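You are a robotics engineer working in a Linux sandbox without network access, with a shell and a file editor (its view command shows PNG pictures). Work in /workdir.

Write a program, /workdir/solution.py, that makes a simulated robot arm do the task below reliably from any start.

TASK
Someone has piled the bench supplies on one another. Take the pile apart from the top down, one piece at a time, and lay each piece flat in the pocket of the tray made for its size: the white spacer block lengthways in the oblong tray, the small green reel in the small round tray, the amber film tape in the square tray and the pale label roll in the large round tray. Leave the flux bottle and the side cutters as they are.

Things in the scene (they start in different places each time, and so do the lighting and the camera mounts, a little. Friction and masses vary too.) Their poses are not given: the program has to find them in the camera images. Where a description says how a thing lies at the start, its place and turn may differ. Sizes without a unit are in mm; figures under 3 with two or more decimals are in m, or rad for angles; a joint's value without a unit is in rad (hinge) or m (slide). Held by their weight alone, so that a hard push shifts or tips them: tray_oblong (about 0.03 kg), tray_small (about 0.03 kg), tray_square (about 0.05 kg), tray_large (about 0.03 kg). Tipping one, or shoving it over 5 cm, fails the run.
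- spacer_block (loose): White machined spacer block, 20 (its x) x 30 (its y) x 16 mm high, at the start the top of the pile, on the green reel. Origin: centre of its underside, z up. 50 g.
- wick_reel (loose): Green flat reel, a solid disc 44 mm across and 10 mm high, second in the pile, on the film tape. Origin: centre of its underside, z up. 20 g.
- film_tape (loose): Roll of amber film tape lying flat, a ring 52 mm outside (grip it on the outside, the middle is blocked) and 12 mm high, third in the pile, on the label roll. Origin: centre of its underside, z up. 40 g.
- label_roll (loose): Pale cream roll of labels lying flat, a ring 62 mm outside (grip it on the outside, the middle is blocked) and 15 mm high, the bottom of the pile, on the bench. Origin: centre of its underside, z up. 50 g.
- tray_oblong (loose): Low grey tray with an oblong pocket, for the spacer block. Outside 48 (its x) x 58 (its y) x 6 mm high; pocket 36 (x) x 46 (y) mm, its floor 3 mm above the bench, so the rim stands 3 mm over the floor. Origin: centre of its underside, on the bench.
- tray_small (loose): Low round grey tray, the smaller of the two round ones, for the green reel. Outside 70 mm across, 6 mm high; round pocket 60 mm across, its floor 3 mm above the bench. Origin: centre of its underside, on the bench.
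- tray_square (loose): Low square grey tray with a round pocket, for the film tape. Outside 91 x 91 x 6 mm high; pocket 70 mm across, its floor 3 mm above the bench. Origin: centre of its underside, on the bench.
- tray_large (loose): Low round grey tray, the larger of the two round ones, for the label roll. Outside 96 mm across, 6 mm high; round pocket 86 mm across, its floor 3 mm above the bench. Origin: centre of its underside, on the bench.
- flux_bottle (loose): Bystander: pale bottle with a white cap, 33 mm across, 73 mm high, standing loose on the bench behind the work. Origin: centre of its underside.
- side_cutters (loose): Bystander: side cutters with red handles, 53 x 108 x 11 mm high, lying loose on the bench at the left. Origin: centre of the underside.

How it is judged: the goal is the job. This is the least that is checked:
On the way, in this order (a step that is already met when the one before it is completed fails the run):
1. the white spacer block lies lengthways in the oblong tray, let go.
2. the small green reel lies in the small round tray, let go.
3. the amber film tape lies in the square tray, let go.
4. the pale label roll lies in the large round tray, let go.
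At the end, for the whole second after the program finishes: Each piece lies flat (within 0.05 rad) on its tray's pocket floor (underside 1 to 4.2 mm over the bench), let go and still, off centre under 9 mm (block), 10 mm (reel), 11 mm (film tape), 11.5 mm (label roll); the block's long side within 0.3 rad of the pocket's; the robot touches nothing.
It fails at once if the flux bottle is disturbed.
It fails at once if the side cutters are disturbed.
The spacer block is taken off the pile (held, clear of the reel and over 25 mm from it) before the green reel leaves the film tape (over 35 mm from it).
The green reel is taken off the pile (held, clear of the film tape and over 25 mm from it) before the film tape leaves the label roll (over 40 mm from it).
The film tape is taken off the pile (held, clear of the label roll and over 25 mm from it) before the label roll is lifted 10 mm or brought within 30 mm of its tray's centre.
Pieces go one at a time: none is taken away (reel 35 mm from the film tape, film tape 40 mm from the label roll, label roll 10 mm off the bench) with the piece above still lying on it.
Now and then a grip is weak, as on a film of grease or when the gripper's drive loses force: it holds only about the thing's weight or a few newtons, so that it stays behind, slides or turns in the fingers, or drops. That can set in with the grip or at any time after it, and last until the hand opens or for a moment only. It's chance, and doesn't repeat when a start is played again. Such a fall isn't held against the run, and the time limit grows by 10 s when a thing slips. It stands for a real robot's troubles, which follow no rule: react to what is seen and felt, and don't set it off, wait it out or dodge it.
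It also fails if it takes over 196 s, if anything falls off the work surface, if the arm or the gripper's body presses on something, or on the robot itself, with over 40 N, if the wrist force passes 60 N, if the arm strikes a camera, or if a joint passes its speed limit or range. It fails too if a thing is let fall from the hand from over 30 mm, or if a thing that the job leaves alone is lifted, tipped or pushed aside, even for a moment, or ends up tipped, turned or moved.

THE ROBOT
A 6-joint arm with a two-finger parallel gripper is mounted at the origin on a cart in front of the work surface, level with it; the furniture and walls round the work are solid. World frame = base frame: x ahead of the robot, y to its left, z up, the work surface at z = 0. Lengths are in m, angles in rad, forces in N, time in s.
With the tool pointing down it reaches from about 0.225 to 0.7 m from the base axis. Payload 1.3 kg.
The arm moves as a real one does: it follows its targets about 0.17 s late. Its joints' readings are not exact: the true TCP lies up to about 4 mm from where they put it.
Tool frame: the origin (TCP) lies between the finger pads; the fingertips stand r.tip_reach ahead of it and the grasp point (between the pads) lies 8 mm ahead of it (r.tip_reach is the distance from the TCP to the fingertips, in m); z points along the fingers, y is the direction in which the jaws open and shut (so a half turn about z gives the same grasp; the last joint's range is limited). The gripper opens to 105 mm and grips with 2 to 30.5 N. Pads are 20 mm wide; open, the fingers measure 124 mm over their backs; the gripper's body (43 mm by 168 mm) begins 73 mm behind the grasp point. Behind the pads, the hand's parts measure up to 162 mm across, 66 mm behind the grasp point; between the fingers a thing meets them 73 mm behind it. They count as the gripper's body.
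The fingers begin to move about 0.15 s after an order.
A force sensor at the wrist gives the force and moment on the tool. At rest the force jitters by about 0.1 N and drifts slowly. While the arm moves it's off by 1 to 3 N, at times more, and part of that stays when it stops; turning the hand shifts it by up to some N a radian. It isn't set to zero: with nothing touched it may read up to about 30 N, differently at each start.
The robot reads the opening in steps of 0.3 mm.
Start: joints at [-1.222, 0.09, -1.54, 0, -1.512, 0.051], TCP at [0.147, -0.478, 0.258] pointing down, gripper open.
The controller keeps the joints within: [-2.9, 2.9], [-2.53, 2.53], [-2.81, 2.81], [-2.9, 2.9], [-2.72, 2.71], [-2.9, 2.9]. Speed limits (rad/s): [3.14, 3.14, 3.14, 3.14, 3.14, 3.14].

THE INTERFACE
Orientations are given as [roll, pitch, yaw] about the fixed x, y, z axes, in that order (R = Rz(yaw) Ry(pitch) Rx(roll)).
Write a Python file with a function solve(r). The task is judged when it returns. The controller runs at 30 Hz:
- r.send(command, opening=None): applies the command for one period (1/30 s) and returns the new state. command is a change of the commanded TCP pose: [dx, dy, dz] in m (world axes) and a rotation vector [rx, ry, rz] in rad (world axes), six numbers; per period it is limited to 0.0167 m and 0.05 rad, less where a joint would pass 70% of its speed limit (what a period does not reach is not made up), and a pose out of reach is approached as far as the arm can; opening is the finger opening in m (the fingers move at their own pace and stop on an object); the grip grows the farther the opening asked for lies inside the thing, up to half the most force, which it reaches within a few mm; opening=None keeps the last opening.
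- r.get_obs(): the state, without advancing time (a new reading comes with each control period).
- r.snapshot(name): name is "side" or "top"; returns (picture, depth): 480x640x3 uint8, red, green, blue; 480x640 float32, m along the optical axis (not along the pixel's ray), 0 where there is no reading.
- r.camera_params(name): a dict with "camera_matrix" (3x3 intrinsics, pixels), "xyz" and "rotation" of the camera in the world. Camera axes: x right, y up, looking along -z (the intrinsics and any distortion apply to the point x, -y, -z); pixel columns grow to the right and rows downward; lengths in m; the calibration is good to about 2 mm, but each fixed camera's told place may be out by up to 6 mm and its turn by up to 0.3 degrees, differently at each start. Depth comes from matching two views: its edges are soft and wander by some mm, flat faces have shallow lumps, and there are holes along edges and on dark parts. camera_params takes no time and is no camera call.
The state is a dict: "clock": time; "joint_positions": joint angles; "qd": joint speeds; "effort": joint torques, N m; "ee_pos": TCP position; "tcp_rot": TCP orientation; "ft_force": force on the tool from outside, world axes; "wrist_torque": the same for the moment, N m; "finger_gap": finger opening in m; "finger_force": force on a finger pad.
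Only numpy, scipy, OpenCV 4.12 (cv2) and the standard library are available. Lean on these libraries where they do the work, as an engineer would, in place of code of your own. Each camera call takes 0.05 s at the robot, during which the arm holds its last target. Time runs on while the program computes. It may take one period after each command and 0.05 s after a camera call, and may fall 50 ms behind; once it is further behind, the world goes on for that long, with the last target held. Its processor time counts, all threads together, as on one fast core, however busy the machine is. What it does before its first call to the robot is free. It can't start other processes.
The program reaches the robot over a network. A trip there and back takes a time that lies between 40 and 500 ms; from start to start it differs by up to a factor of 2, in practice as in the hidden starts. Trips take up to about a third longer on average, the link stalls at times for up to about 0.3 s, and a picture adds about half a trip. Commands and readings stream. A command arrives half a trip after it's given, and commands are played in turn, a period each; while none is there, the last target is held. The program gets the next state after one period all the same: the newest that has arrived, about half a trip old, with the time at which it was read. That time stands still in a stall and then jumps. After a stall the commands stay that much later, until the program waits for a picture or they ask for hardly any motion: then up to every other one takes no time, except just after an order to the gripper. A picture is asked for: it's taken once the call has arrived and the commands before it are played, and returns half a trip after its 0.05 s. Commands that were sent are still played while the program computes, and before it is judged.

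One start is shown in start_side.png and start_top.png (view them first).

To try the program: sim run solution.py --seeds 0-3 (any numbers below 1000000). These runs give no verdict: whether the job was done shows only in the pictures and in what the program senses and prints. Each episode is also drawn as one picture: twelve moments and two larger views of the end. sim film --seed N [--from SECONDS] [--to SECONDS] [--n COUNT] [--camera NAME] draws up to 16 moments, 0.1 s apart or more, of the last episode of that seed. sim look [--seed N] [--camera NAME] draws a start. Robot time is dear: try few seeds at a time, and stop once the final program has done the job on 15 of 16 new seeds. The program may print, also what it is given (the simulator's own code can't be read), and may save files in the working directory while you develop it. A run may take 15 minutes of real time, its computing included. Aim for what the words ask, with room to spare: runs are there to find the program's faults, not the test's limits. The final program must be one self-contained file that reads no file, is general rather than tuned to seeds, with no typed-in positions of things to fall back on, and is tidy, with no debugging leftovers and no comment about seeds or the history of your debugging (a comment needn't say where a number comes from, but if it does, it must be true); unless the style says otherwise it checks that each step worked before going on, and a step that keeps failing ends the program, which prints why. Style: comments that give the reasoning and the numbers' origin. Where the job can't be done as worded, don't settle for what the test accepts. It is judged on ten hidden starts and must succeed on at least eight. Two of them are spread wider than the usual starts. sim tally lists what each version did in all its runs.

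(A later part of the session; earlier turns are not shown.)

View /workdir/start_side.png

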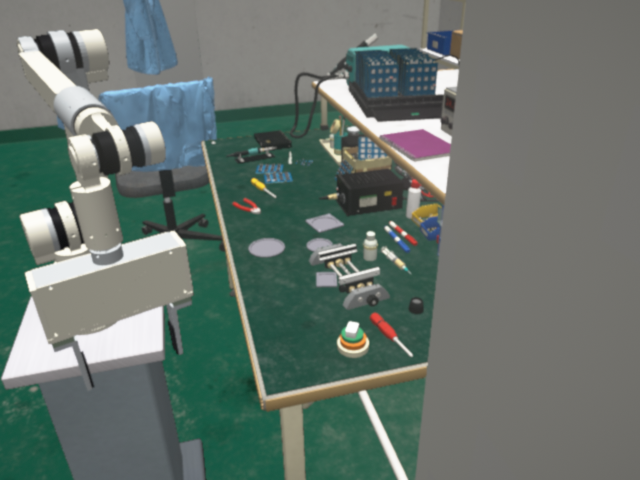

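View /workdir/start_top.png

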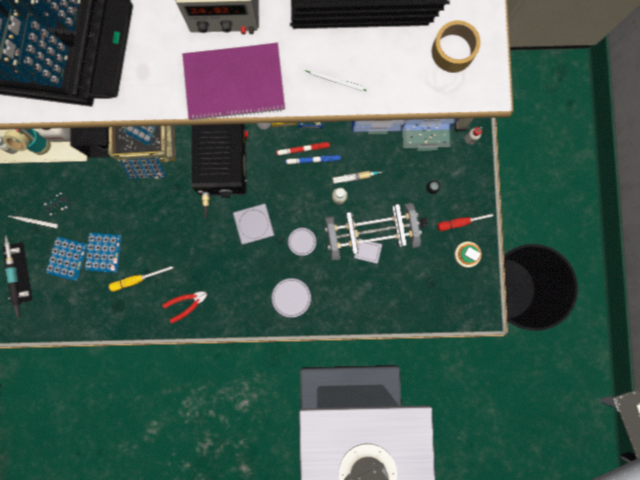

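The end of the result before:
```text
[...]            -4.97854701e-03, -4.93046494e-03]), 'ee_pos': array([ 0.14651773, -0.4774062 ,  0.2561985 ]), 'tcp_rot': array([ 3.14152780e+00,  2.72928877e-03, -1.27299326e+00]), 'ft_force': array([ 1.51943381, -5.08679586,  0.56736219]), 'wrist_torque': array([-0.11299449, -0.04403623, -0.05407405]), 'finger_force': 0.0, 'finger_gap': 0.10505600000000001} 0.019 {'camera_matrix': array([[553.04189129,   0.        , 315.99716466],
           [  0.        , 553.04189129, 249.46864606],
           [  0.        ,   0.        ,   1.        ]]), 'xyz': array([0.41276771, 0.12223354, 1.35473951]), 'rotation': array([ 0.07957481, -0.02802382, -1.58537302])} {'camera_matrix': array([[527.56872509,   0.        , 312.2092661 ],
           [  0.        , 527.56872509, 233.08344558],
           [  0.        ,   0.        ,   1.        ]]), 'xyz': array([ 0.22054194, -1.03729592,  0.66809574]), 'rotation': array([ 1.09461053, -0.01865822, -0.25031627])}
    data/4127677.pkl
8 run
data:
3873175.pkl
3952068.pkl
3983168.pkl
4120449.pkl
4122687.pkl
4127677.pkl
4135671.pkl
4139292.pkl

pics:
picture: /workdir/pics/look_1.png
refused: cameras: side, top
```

```bash
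cd /workdir; i=0; for n in 4122687 4120449 3983168 4135671 4139292 3873175 3952068 4127677; do mv data/$n.pkl data/s$i.pkl; i=$((i+1)); done
cat > v.py <<'E'
import numpy as np, pickle, cv2
from scipy.spatial.transform import Rotation as Ro
def load(i): return pickle.load(open(f'data/s{i}.pkl','rb'))
def cloud(dep,p):
    K=p['camera_matrix'];R=Ro.from_euler('xyz',p['rotation']).as_matrix()
    v,u=np.mgrid[:480,:640]
    P=np.stack([(u-K[0,2])/K[0,0]*dep,-(v-K[1,2])/K[1,1]*dep,-dep],-1)
    return P@R.T+p['xyz']
def proj(P,p):
    K=p['camera_matrix'];R=Ro.from_euler('xyz',p['rotation']).as_matrix()
    Q=(P-p['xyz'])@R
    return np.stack([K[0,2]+K[0,0]*Q[...,0]/-Q[...,2],K[1,2]+K[1,1]*Q[...,1]/Q[...,2]],-1)
def avg(d,c):
    im=np.mean([a for a,b in d[c]],0); D=np.array([b for a,b in d[c]]); n=(D>0).sum(0)
    return im,np.where(n>0,D.sum(0)/np.maximum(n,1),np.nan)
if __name__=='__main__':
    T=[];H=[]
    for i in range(8):
        d=load(i); im,dep=avg(d,'top'); z=cloud(dep,d['top_p'])[...,2]
        T.append(cv2.resize(im[110:350,150:530,::-1].astype('uint8'),None,fx=2.2,fy=2.2,interpolation=cv2.INTER_CUBIC))
        h=cv2.applyColorMap(np.clip((np.nan_to_num(z)+.01)/.1*255,0,255).astype('uint8'),cv2.COLORMAP_TURBO);h[np.isnan(z)]=0
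        H.append(cv2.resize(h[110:350,150:530],None,fx=2.2,fy=2.2,interpolation=0))
    g=lambda T:np.vstack([np.hstack(T[i:i+2]) for i in range(0,8,2)])
    cv2.imwrite('a.png',g(T));cv2.imwrite('b.png',g(H))
E
python3 v.py
```

View /workdir/a.png

View /workdir/b.png

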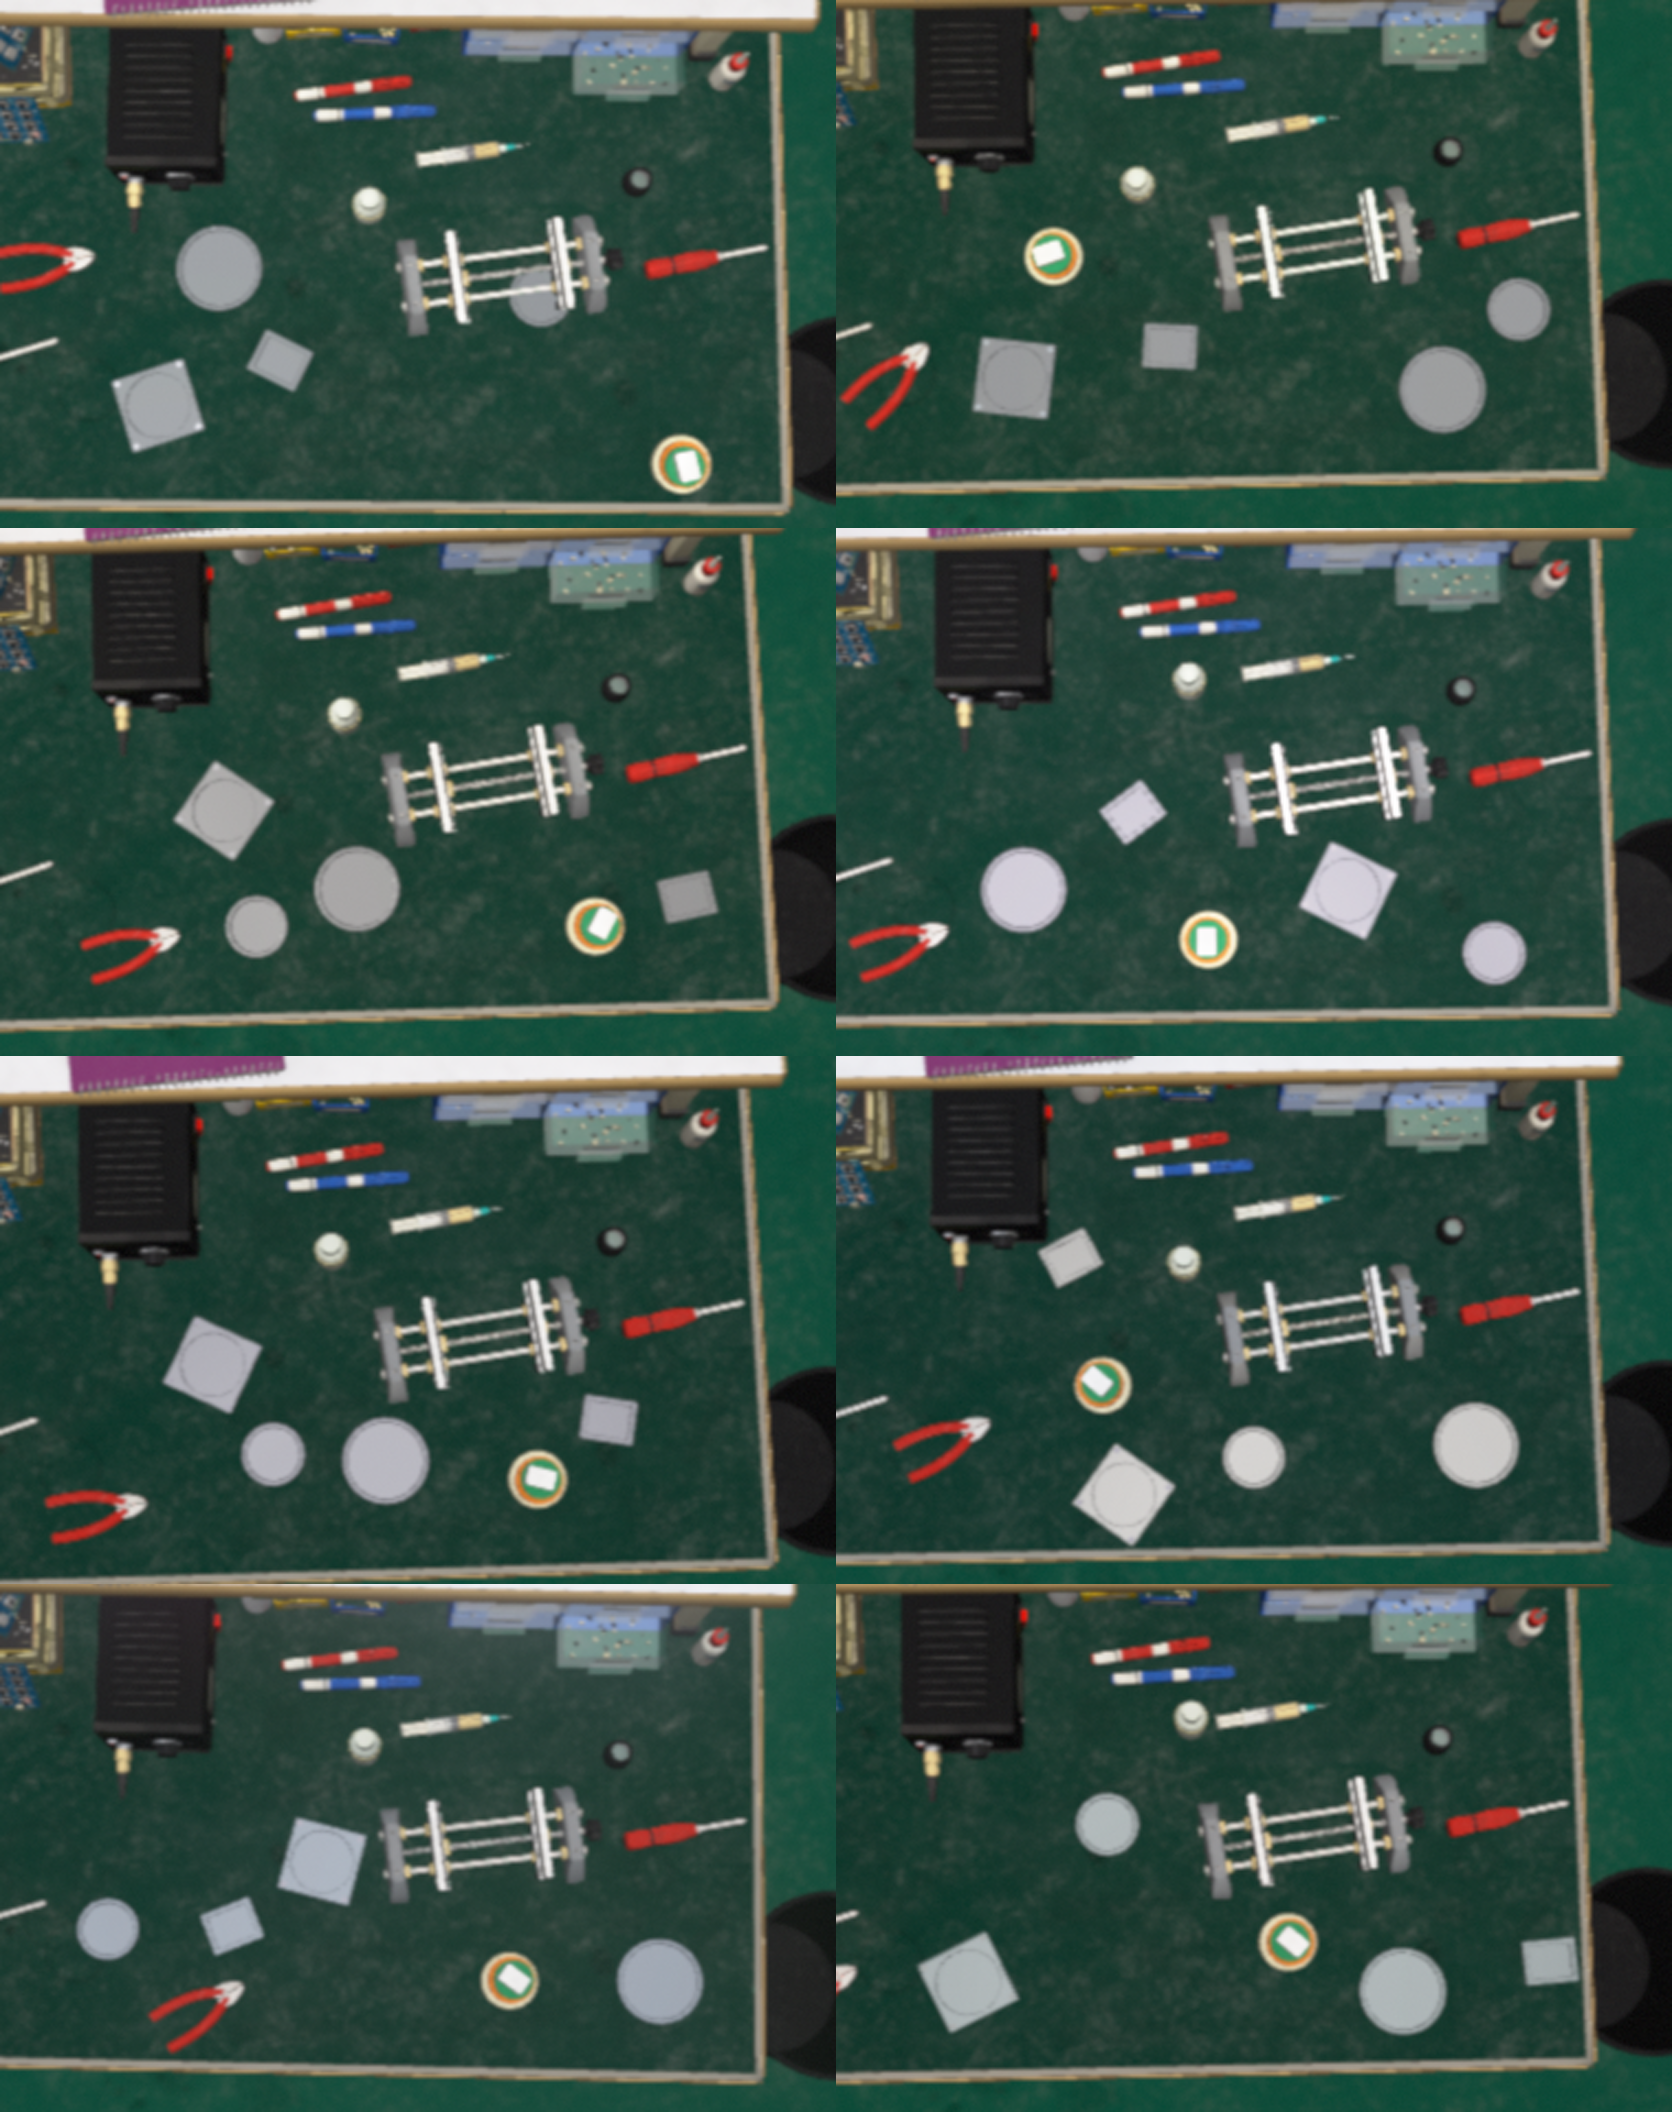

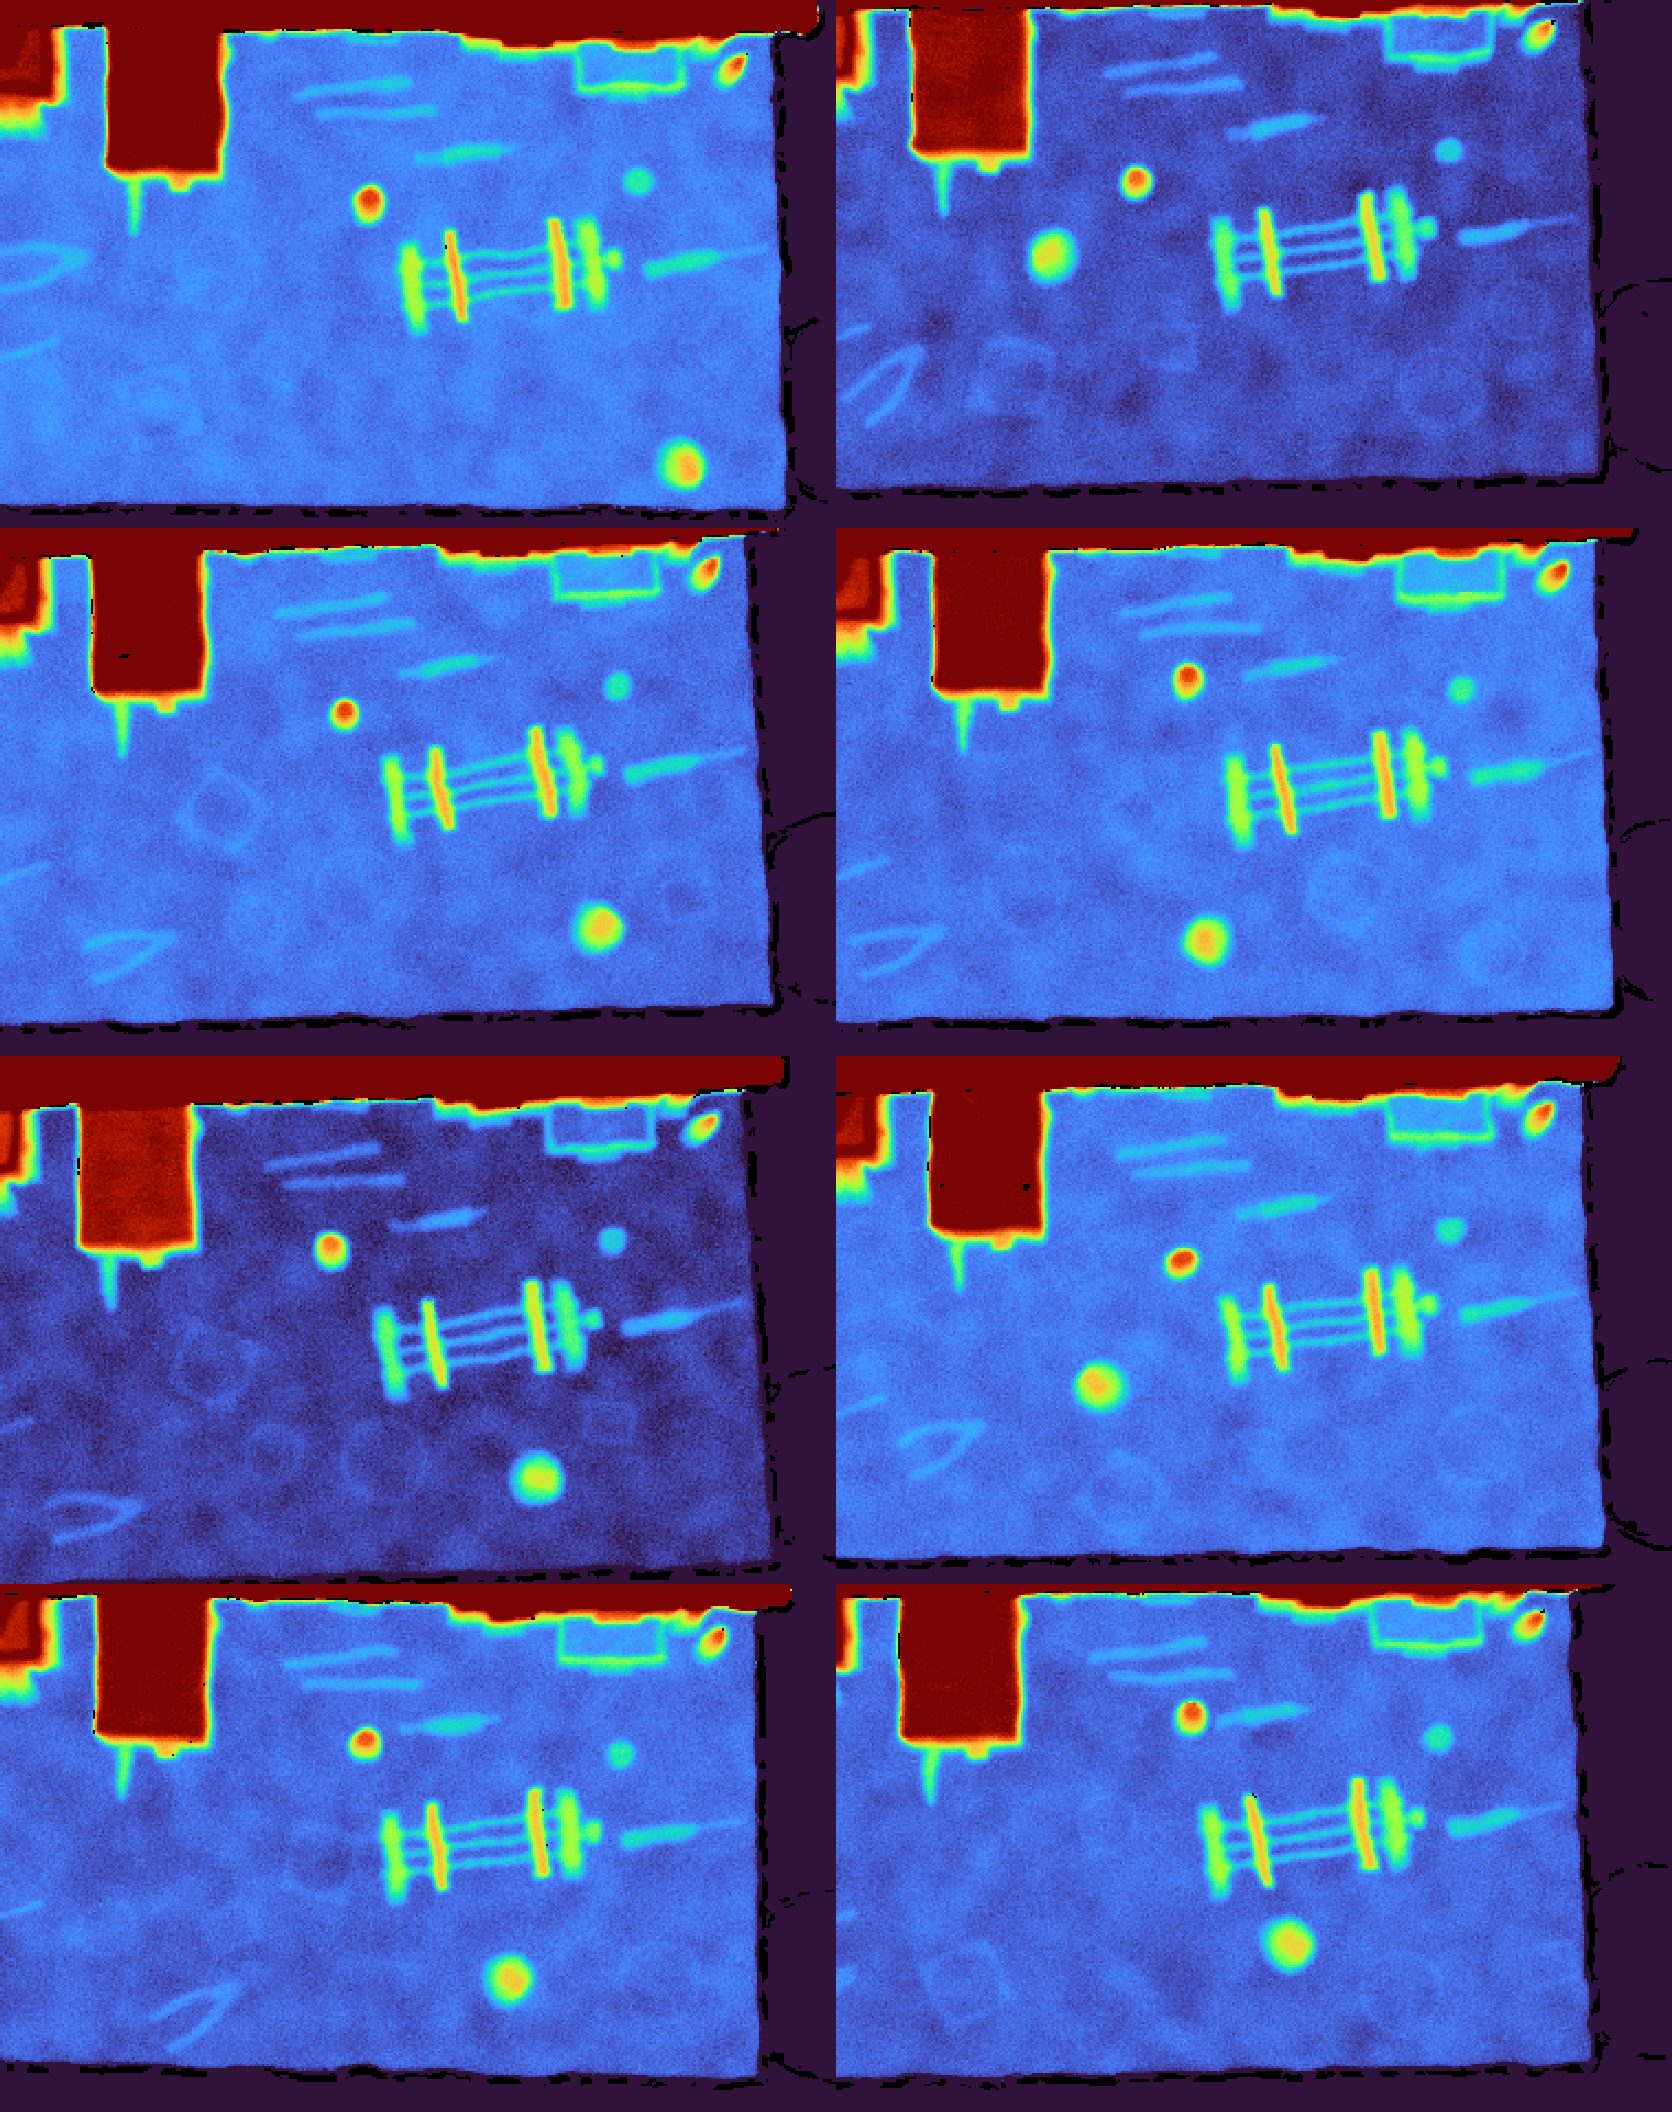

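```bash
cd /workdir; cat > cap2.py <<'E'
import numpy as np, pickle
from scipy.spatial.transform import Rotation as Ro
def solve(r):
    o=r.get_obs(); S={'p':o['ee_pos'].copy(),'y':o['tcp_rot'][2]}; log=[]
    def send(d,op=None):
        o=r.send(d,op); S['p']=S['p']+d[:3]; S['y']+=d[5]; log.append((S['p'].copy(),S['y'],o)); return o
    def move(p,y,op=None,v=.25):
        d=np.array(p)-S['p']; dy=y-S['y']; n=int(30*max(np.linalg.norm(d)/v*1.57,abs(dy)/1.2*1.57,.4))+1
        s=np.diff((1-np.cos(np.linspace(0,np.pi,n+1)))/2)
        for k in s: send(np.r_[d*k,0,0,dy*k],op)
        for k in range(20): o=send(np.zeros(6))
        return o
    d={'top_p':r.camera_params('top'),'side_p':r.camera_params('side'),'shots':[]}
    d['top']=[r.snapshot('top')]; d['side']=[r.snapshot('side')]
    for p,dy in (((.40,-.2,.11),0),((.40,-.2,.11),1.0),((.38,0.0,.11),0),((.38,0.0,.11),1.57),((.40,.25,.11),0),((.55,.2,.11),0),((.52,-.1,.11),0),((.38,0.0,.04),0)):
        o=move(p,np.arctan2(p[1],p[0])+dy)
        d['shots'].append((o,r.snapshot('top'),r.snapshot('side')))
        print(p,o['ee_pos'].round(4),o['tcp_rot'].round(3),round(S['y'],3),o['joint_positions'].round(3),o['ft_force'].round(1))
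    o=move((.38,0,.027),0,0.0)
    for k in range(20): o=send(np.zeros(6))
    f0=o['ft_force'][2]; n0=len(log)
    for k in range(300):
        o=send(np.r_[0,0,-.002/30,0,0,0])
        if o['ft_force'][2]-f0>3: break
    for k in range(20): o=send(np.zeros(6))
    move((.38,0,.05),0,.105,v=.03)
    for p,y,o in log[n0::4]: print(o['clock'],round(p[2]*1e3,2),(o['ee_pos']*1e3).round(2),o['ft_force'].round(2),o['finger_gap'],o['finger_force'])
    d['log']=log
    pickle.dump(d,open('data/g%d.pkl'%int(abs(d['top_p']['xyz'][0])*1e7),'wb'))
E
sim run cap2.py --seeds 1
cat > v2.py <<'E'
from v import *
d=pickle.load(open('data/g4120449.pkl','rb'));T=[];H=[];S=[]
for o,t,s in d['shots']:
    u,v=proj(o['ee_pos']+[0,0,.1],d['top_p']).astype(int)
    T.append(cv2.resize(t[0][v-60:v+60,u-60:u+60,::-1],None,fx=4,fy=4,interpolation=2))
    z=cloud(t[1],d['top_p'])[...,2]-o['ee_pos'][2]
    h=cv2.applyColorMap(np.clip(z/.3*255,0,255).astype('uint8'),cv2.COLORMAP_TURBO);h[t[1]==0]=0
    H.append(cv2.resize(h[v-60:v+60,u-60:u+60],None,fx=4,fy=4,interpolation=0))
    u,v=proj(o['ee_pos']+[0,0,.06],d['side_p']).astype(int)
    S.append(cv2.resize(s[0][v-80:v+80,u-80:u+80,::-1],None,fx=3,fy=3,interpolation=2))
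cv2.imwrite('a.png',np.vstack([np.hstack(X[i:i+4]) for i in (0,4) for X in (T,H)]))
cv2.imwrite('b.png',np.vstack([np.hstack(S[i:i+4]) for i in (0,4)]))
E
python3 v2.py
```

View /workdir/a.png

View /workdir/b.png

```text
seed 1: ran (36.4 s)
  peaks (forces smoothed over 0.04 s; joint_speed as a share of its limit): {'wrist_N': 10.8, 'joint_speed': 0.48}
  printed:
    (0.4, -0.2, 0.11) [ 0.4    -0.2007  0.1113] [-3.141  0.    -0.464] -0.464 [-0.409  0.031 -1.921  0.    -1.189  0.055] [ 1.4 -3.9 -2.7]
    (0.4, -0.2, 0.11) [ 0.4002 -0.2006  0.1113] [3.142 0.    0.536] 0.536 [-0.408  0.031 -1.921 -0.    -1.189 -0.944] [ 0.8 -2.6 -2.4]
    (0.38, 0.0, 0.11) [ 0.3807 -0.0009  0.1112] [ 3.142 -0.     0.   ] 0.0 [ 0.064 -0.18  -2.121 -0.    -1.201  0.064] [ 1.  -3.4 -2.3]
    (0.38, 0.0, 0.11) [ 0.3802 -0.0006  0.1113] [-3.142  0.     1.569] 1.57 [ 0.065 -0.182 -2.122 -0.    -1.201 -1.505] [-0.5 -2.4 -2.3]
    (0.4, 0.25, 0.11) [0.3998 0.2489 0.1114] [ 3.142 -0.     0.559] 0.559 [ 0.61   0.1   -1.848 -0.    -1.193  0.051] [ 0.6 -2.6 -2.3]
    (0.55, 0.2, 0.11) [0.5498 0.1997 0.1113] [3.142 0.    0.35 ] 0.349 [ 0.392  0.43  -1.455 -0.    -1.257  0.042] [ 1.  -2.9 -2. ]
    (0.52, -0.1, 0.11) [ 0.5203 -0.1003  0.1115] [ 3.142e+00 -1.000e-03 -1.890e-01] -0.19 [-0.143  0.27  -1.655 -0.    -1.215  0.047] [ 1.6 -3.5 -2. ]
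    (0.38, 0.0, 0.04) [ 0.3806 -0.0009  0.0414] [-3.142 -0.    -0.   ] 0.0 [ 0.064 -0.068 -2.185  0.    -1.024  0.064] [ 1.6 -3.1 -2.6]
    27.125 26.93 [380.2   -0.56  28.31] [ 1.35 -3.51 -2.35] 0.000536 0.0
    27.25 26.67 [380.22  -0.57  28.32] [ 1.33 -3.29 -2.13] 0.000536 0.0
    27.4 26.4 [380.23  -0.57  28.34] [ 1.6  -3.25 -2.27] 0.000536 0.0
    27.525 26.13 [380.24  -0.57  28.25] [ 1.27 -3.47 -2.21] 0.000536 0.0
    27.6583 25.87 [380.13  -0.56  27.96] [ 1.33 -3.61 -2.53] 0.000536 0.0
    27.7917 25.6 [380.07  -0.58  27.64] [ 1.43 -3.36 -2.07] 0.000536 0.0
    27.925 25.33 [380.12  -0.58  27.42] [ 1.44 -3.36 -1.98] 0.000536 0.0
    28.0583 25.07 [380.18  -0.57  27.19] [ 1.49 -3.14 -2.22] 0.000536 0.0
    28.2 24.8 [380.16  -0.55  26.9 ] [ 1.46 -3.11 -2.23] 0.000536 0.0
    28.325 24.53 [380.19  -0.57  26.66] [ 1.64 -3.5  -2.22] 0.000536 0.0
    28.4667 24.27 [380.19  -0.57  26.39] [ 1.67 -3.34 -2.17] 0.000536 0.0
    28.5833 24.0 [380.19  -0.6   26.16] [ 1.69 -3.54 -2.36] 0.000536 0.0
    28.725 23.73 [380.19  -0.6   25.84] [ 1.12 -3.41 -2.27] 0.000536 0.0
    28.8667 23.47 [380.18  -0.61  25.55] [ 1.61 -3.48 -2.16] 0.000536 0.0
    28.9917 23.2 [380.18  -0.61  25.31] [ 1.52 -3.32 -2.3 ] 0.000536 0.0
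    29.1167 22.93 [380.17  -0.59  25.04] [ 1.62 -3.2  -2.36] 0.000536 0.0
    29.2667 22.67 [380.19  -0.62  24.76] [ 1.39 -3.49 -2.35] 0.000536 0.0
    29.3917 22.4 [380.21  -0.6   24.53] [ 1.65 -3.11 -2.06] 0.000536 0.0
    29.5333 22.13 [380.18  -0.6   24.23] [ 1.8  -3.31 -2.34] 0.000536 0.0
    29.6667 21.87 [380.18  -0.61  23.96] [ 1.74 -3.16 -2.24] 0.000536 0.0
    29.7917 21.6 [380.19  -0.6   23.72] [ 1.43 -3.21 -2.28] 0.000536 0.0
    29.9333 21.33 [380.17  -0.6   23.45] [ 1.46 -3.42 -2.37] 0.000536 0.0
    30.0583 21.07 [380.21  -0.6   23.23] [ 1.59 -3.29 -2.07] 0.000536 0.0
    30.1833 20.8 [380.19  -0.62  22.94] [ 1.12 -3.17 -2.53] 0.000536 0.0
    30.3333 20.53 [380.18  -0.6   22.63] [ 1.33 -3.39 -2.19] 0.000536 0.0
    30.45 20.27 [380.2   -0.61  22.43] [ 1.59 -3.23 -2.4 ] 0.000536 0.0
    30.6 20.0 [380.19  -0.59  22.12] [ 1.66 -3.12 -2.27] 0.000536 0.0
    30.7333 19.73 [380.21  -0.6   21.87] [ 1.31 -3.13 -2.24] 0.000536 0.0
    30.8583 19.47 [380.18  -0.62  21.59] [ 1.43 -3.23 -2.15] 0.000536 0.0
    30.9917 19.2 [380.2   -0.6   21.33] [ 1.62 -3.66 -2.26] 0.000536 0.0
    31.125 18.93 [380.18  -0.6   21.02] [ 1.57 -3.35 -2.36] 0.000536 0.0
    31.2667 18.67 [380.17  -0.61  20.75] [ 1.57 -3.22 -2.16] 0.000536 0.0
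    31.3917 18.4 [380.19  -0.6   20.5 ] [ 1.27 -3.15 -2.11] 0.000536 0.0
    31.5333 18.13 [380.18  -0.61  20.2 ] [ 1.47 -3.18 -2.27] 0.000536 0.0
    31.6583 17.87 [380.18  -0.61  19.97] [ 1.5  -3.57 -2.42] 0.000536 0.0
    31.7917 17.6 [380.18  -0.61  19.92] [ 0.46 -3.31  0.16] 0.000536 1.1040794585755975
    31.925 17.53 [380.21  -0.6   19.92] [-1.11 -3.29  2.86] 0.000536 2.6493932504763507
    32.0583 17.53 [380.18  -0.6   19.89] [-2.18 -3.21  5.36] 0.000536 3.8239031611851715
    32.1833 17.53 [380.22  -0.6   19.91] [-2.84 -2.97  6.96] 0.000536 4.55712720642623
    32.3333 17.53 [380.21  -0.61  19.9 ] [-3.26 -3.04  7.56] 0.000536 4.902131172346298
    32.4667 17.53 [380.2   -0.61  19.9 ] [-3.4  -2.91  7.62] 0.000536 4.865736442807247
    32.5917 17.81 [380.22  -0.61  19.9 ] [-3.55 -3.03  7.26] 0.000536 4.865127387747634
    32.725 19.02 [380.2   -0.6   19.89] [-3.41 -2.96  7.52] 0.000536 4.868196799652651
    32.8583 21.12 [380.22  -0.62  19.91] [-3.47 -3.27  7.61] 0.000536 4.86700925968762
    33.0 23.98 [3.8103e+02 3.0000e-01 1.9950e+01] [1.03 1.08 3.47] 0.017956 2.619326695566997
    33.125 27.44 [380.9    0.5   19.97] [1.22 1.23 3.43] 0.04556 2.7709803701145574
    33.2667 31.28 [379.44   0.56  20.05] [ 2.75 -0.84 -0.19] 0.077988 0.4424243271932937
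    33.4 35.26 [3.7782e+02 1.8000e-01 2.1920e+01] [ 1.03 -3.36 -3.14] 0.102108 0.0
    33.5333 39.16 [3.7742e+02 5.0000e-02 2.5770e+01] [ 0.11 -2.83 -2.5 ] 0.104788 0.0
    33.6583 42.73 [ 3.7857e+02 -2.3000e-01  3.0510e+01] [ 1.78 -2.37 -1.81] 0.10505600000000001 0.0
    33.7917 45.76 [379.56  -0.43  35.41] [ 1.89 -3.42 -2.5 ] 0.10505600000000001 0.0
    33.9167 48.07 [379.9   -0.55  39.41] [ 0.96 -3.76 -1.83] 0.10505600000000001 0.0
    34.0667 49.51 [380.12  -0.6   43.63] [ 1.59 -4.02 -2.35] 0.10505600000000001 0.0
    34.1917 50.0 [380.18  -0.59  46.54] [ 0.99 -3.71 -2.63] 0.10505600000000001 0.0
    34.325 50.0 [380.19  -0.58  48.91] [ 1.26 -3.75 -2.13] 0.10505600000000001 0.0
    34.4583 50.0 [380.19  -0.59  50.43] [ 1.36 -3.34 -2.32] 0.10505600000000001 0.0
    34.5917 50.0 [380.17  -0.6   51.07] [ 1.44 -3.48 -2.2 ] 0.10505600000000001 0.0
    34.725 50.0 [380.14  -0.6   51.22] [ 1.37 -3.5  -2.26] 0.10505600000000001 0.0
    34.8583 50.0 [380.14  -0.59  51.24] [ 1.47 -3.42 -2.26] 0.10505600000000001 0.0
seed 1 drawn, picture: /workdir/pics/film_9_1.png
1 run
```

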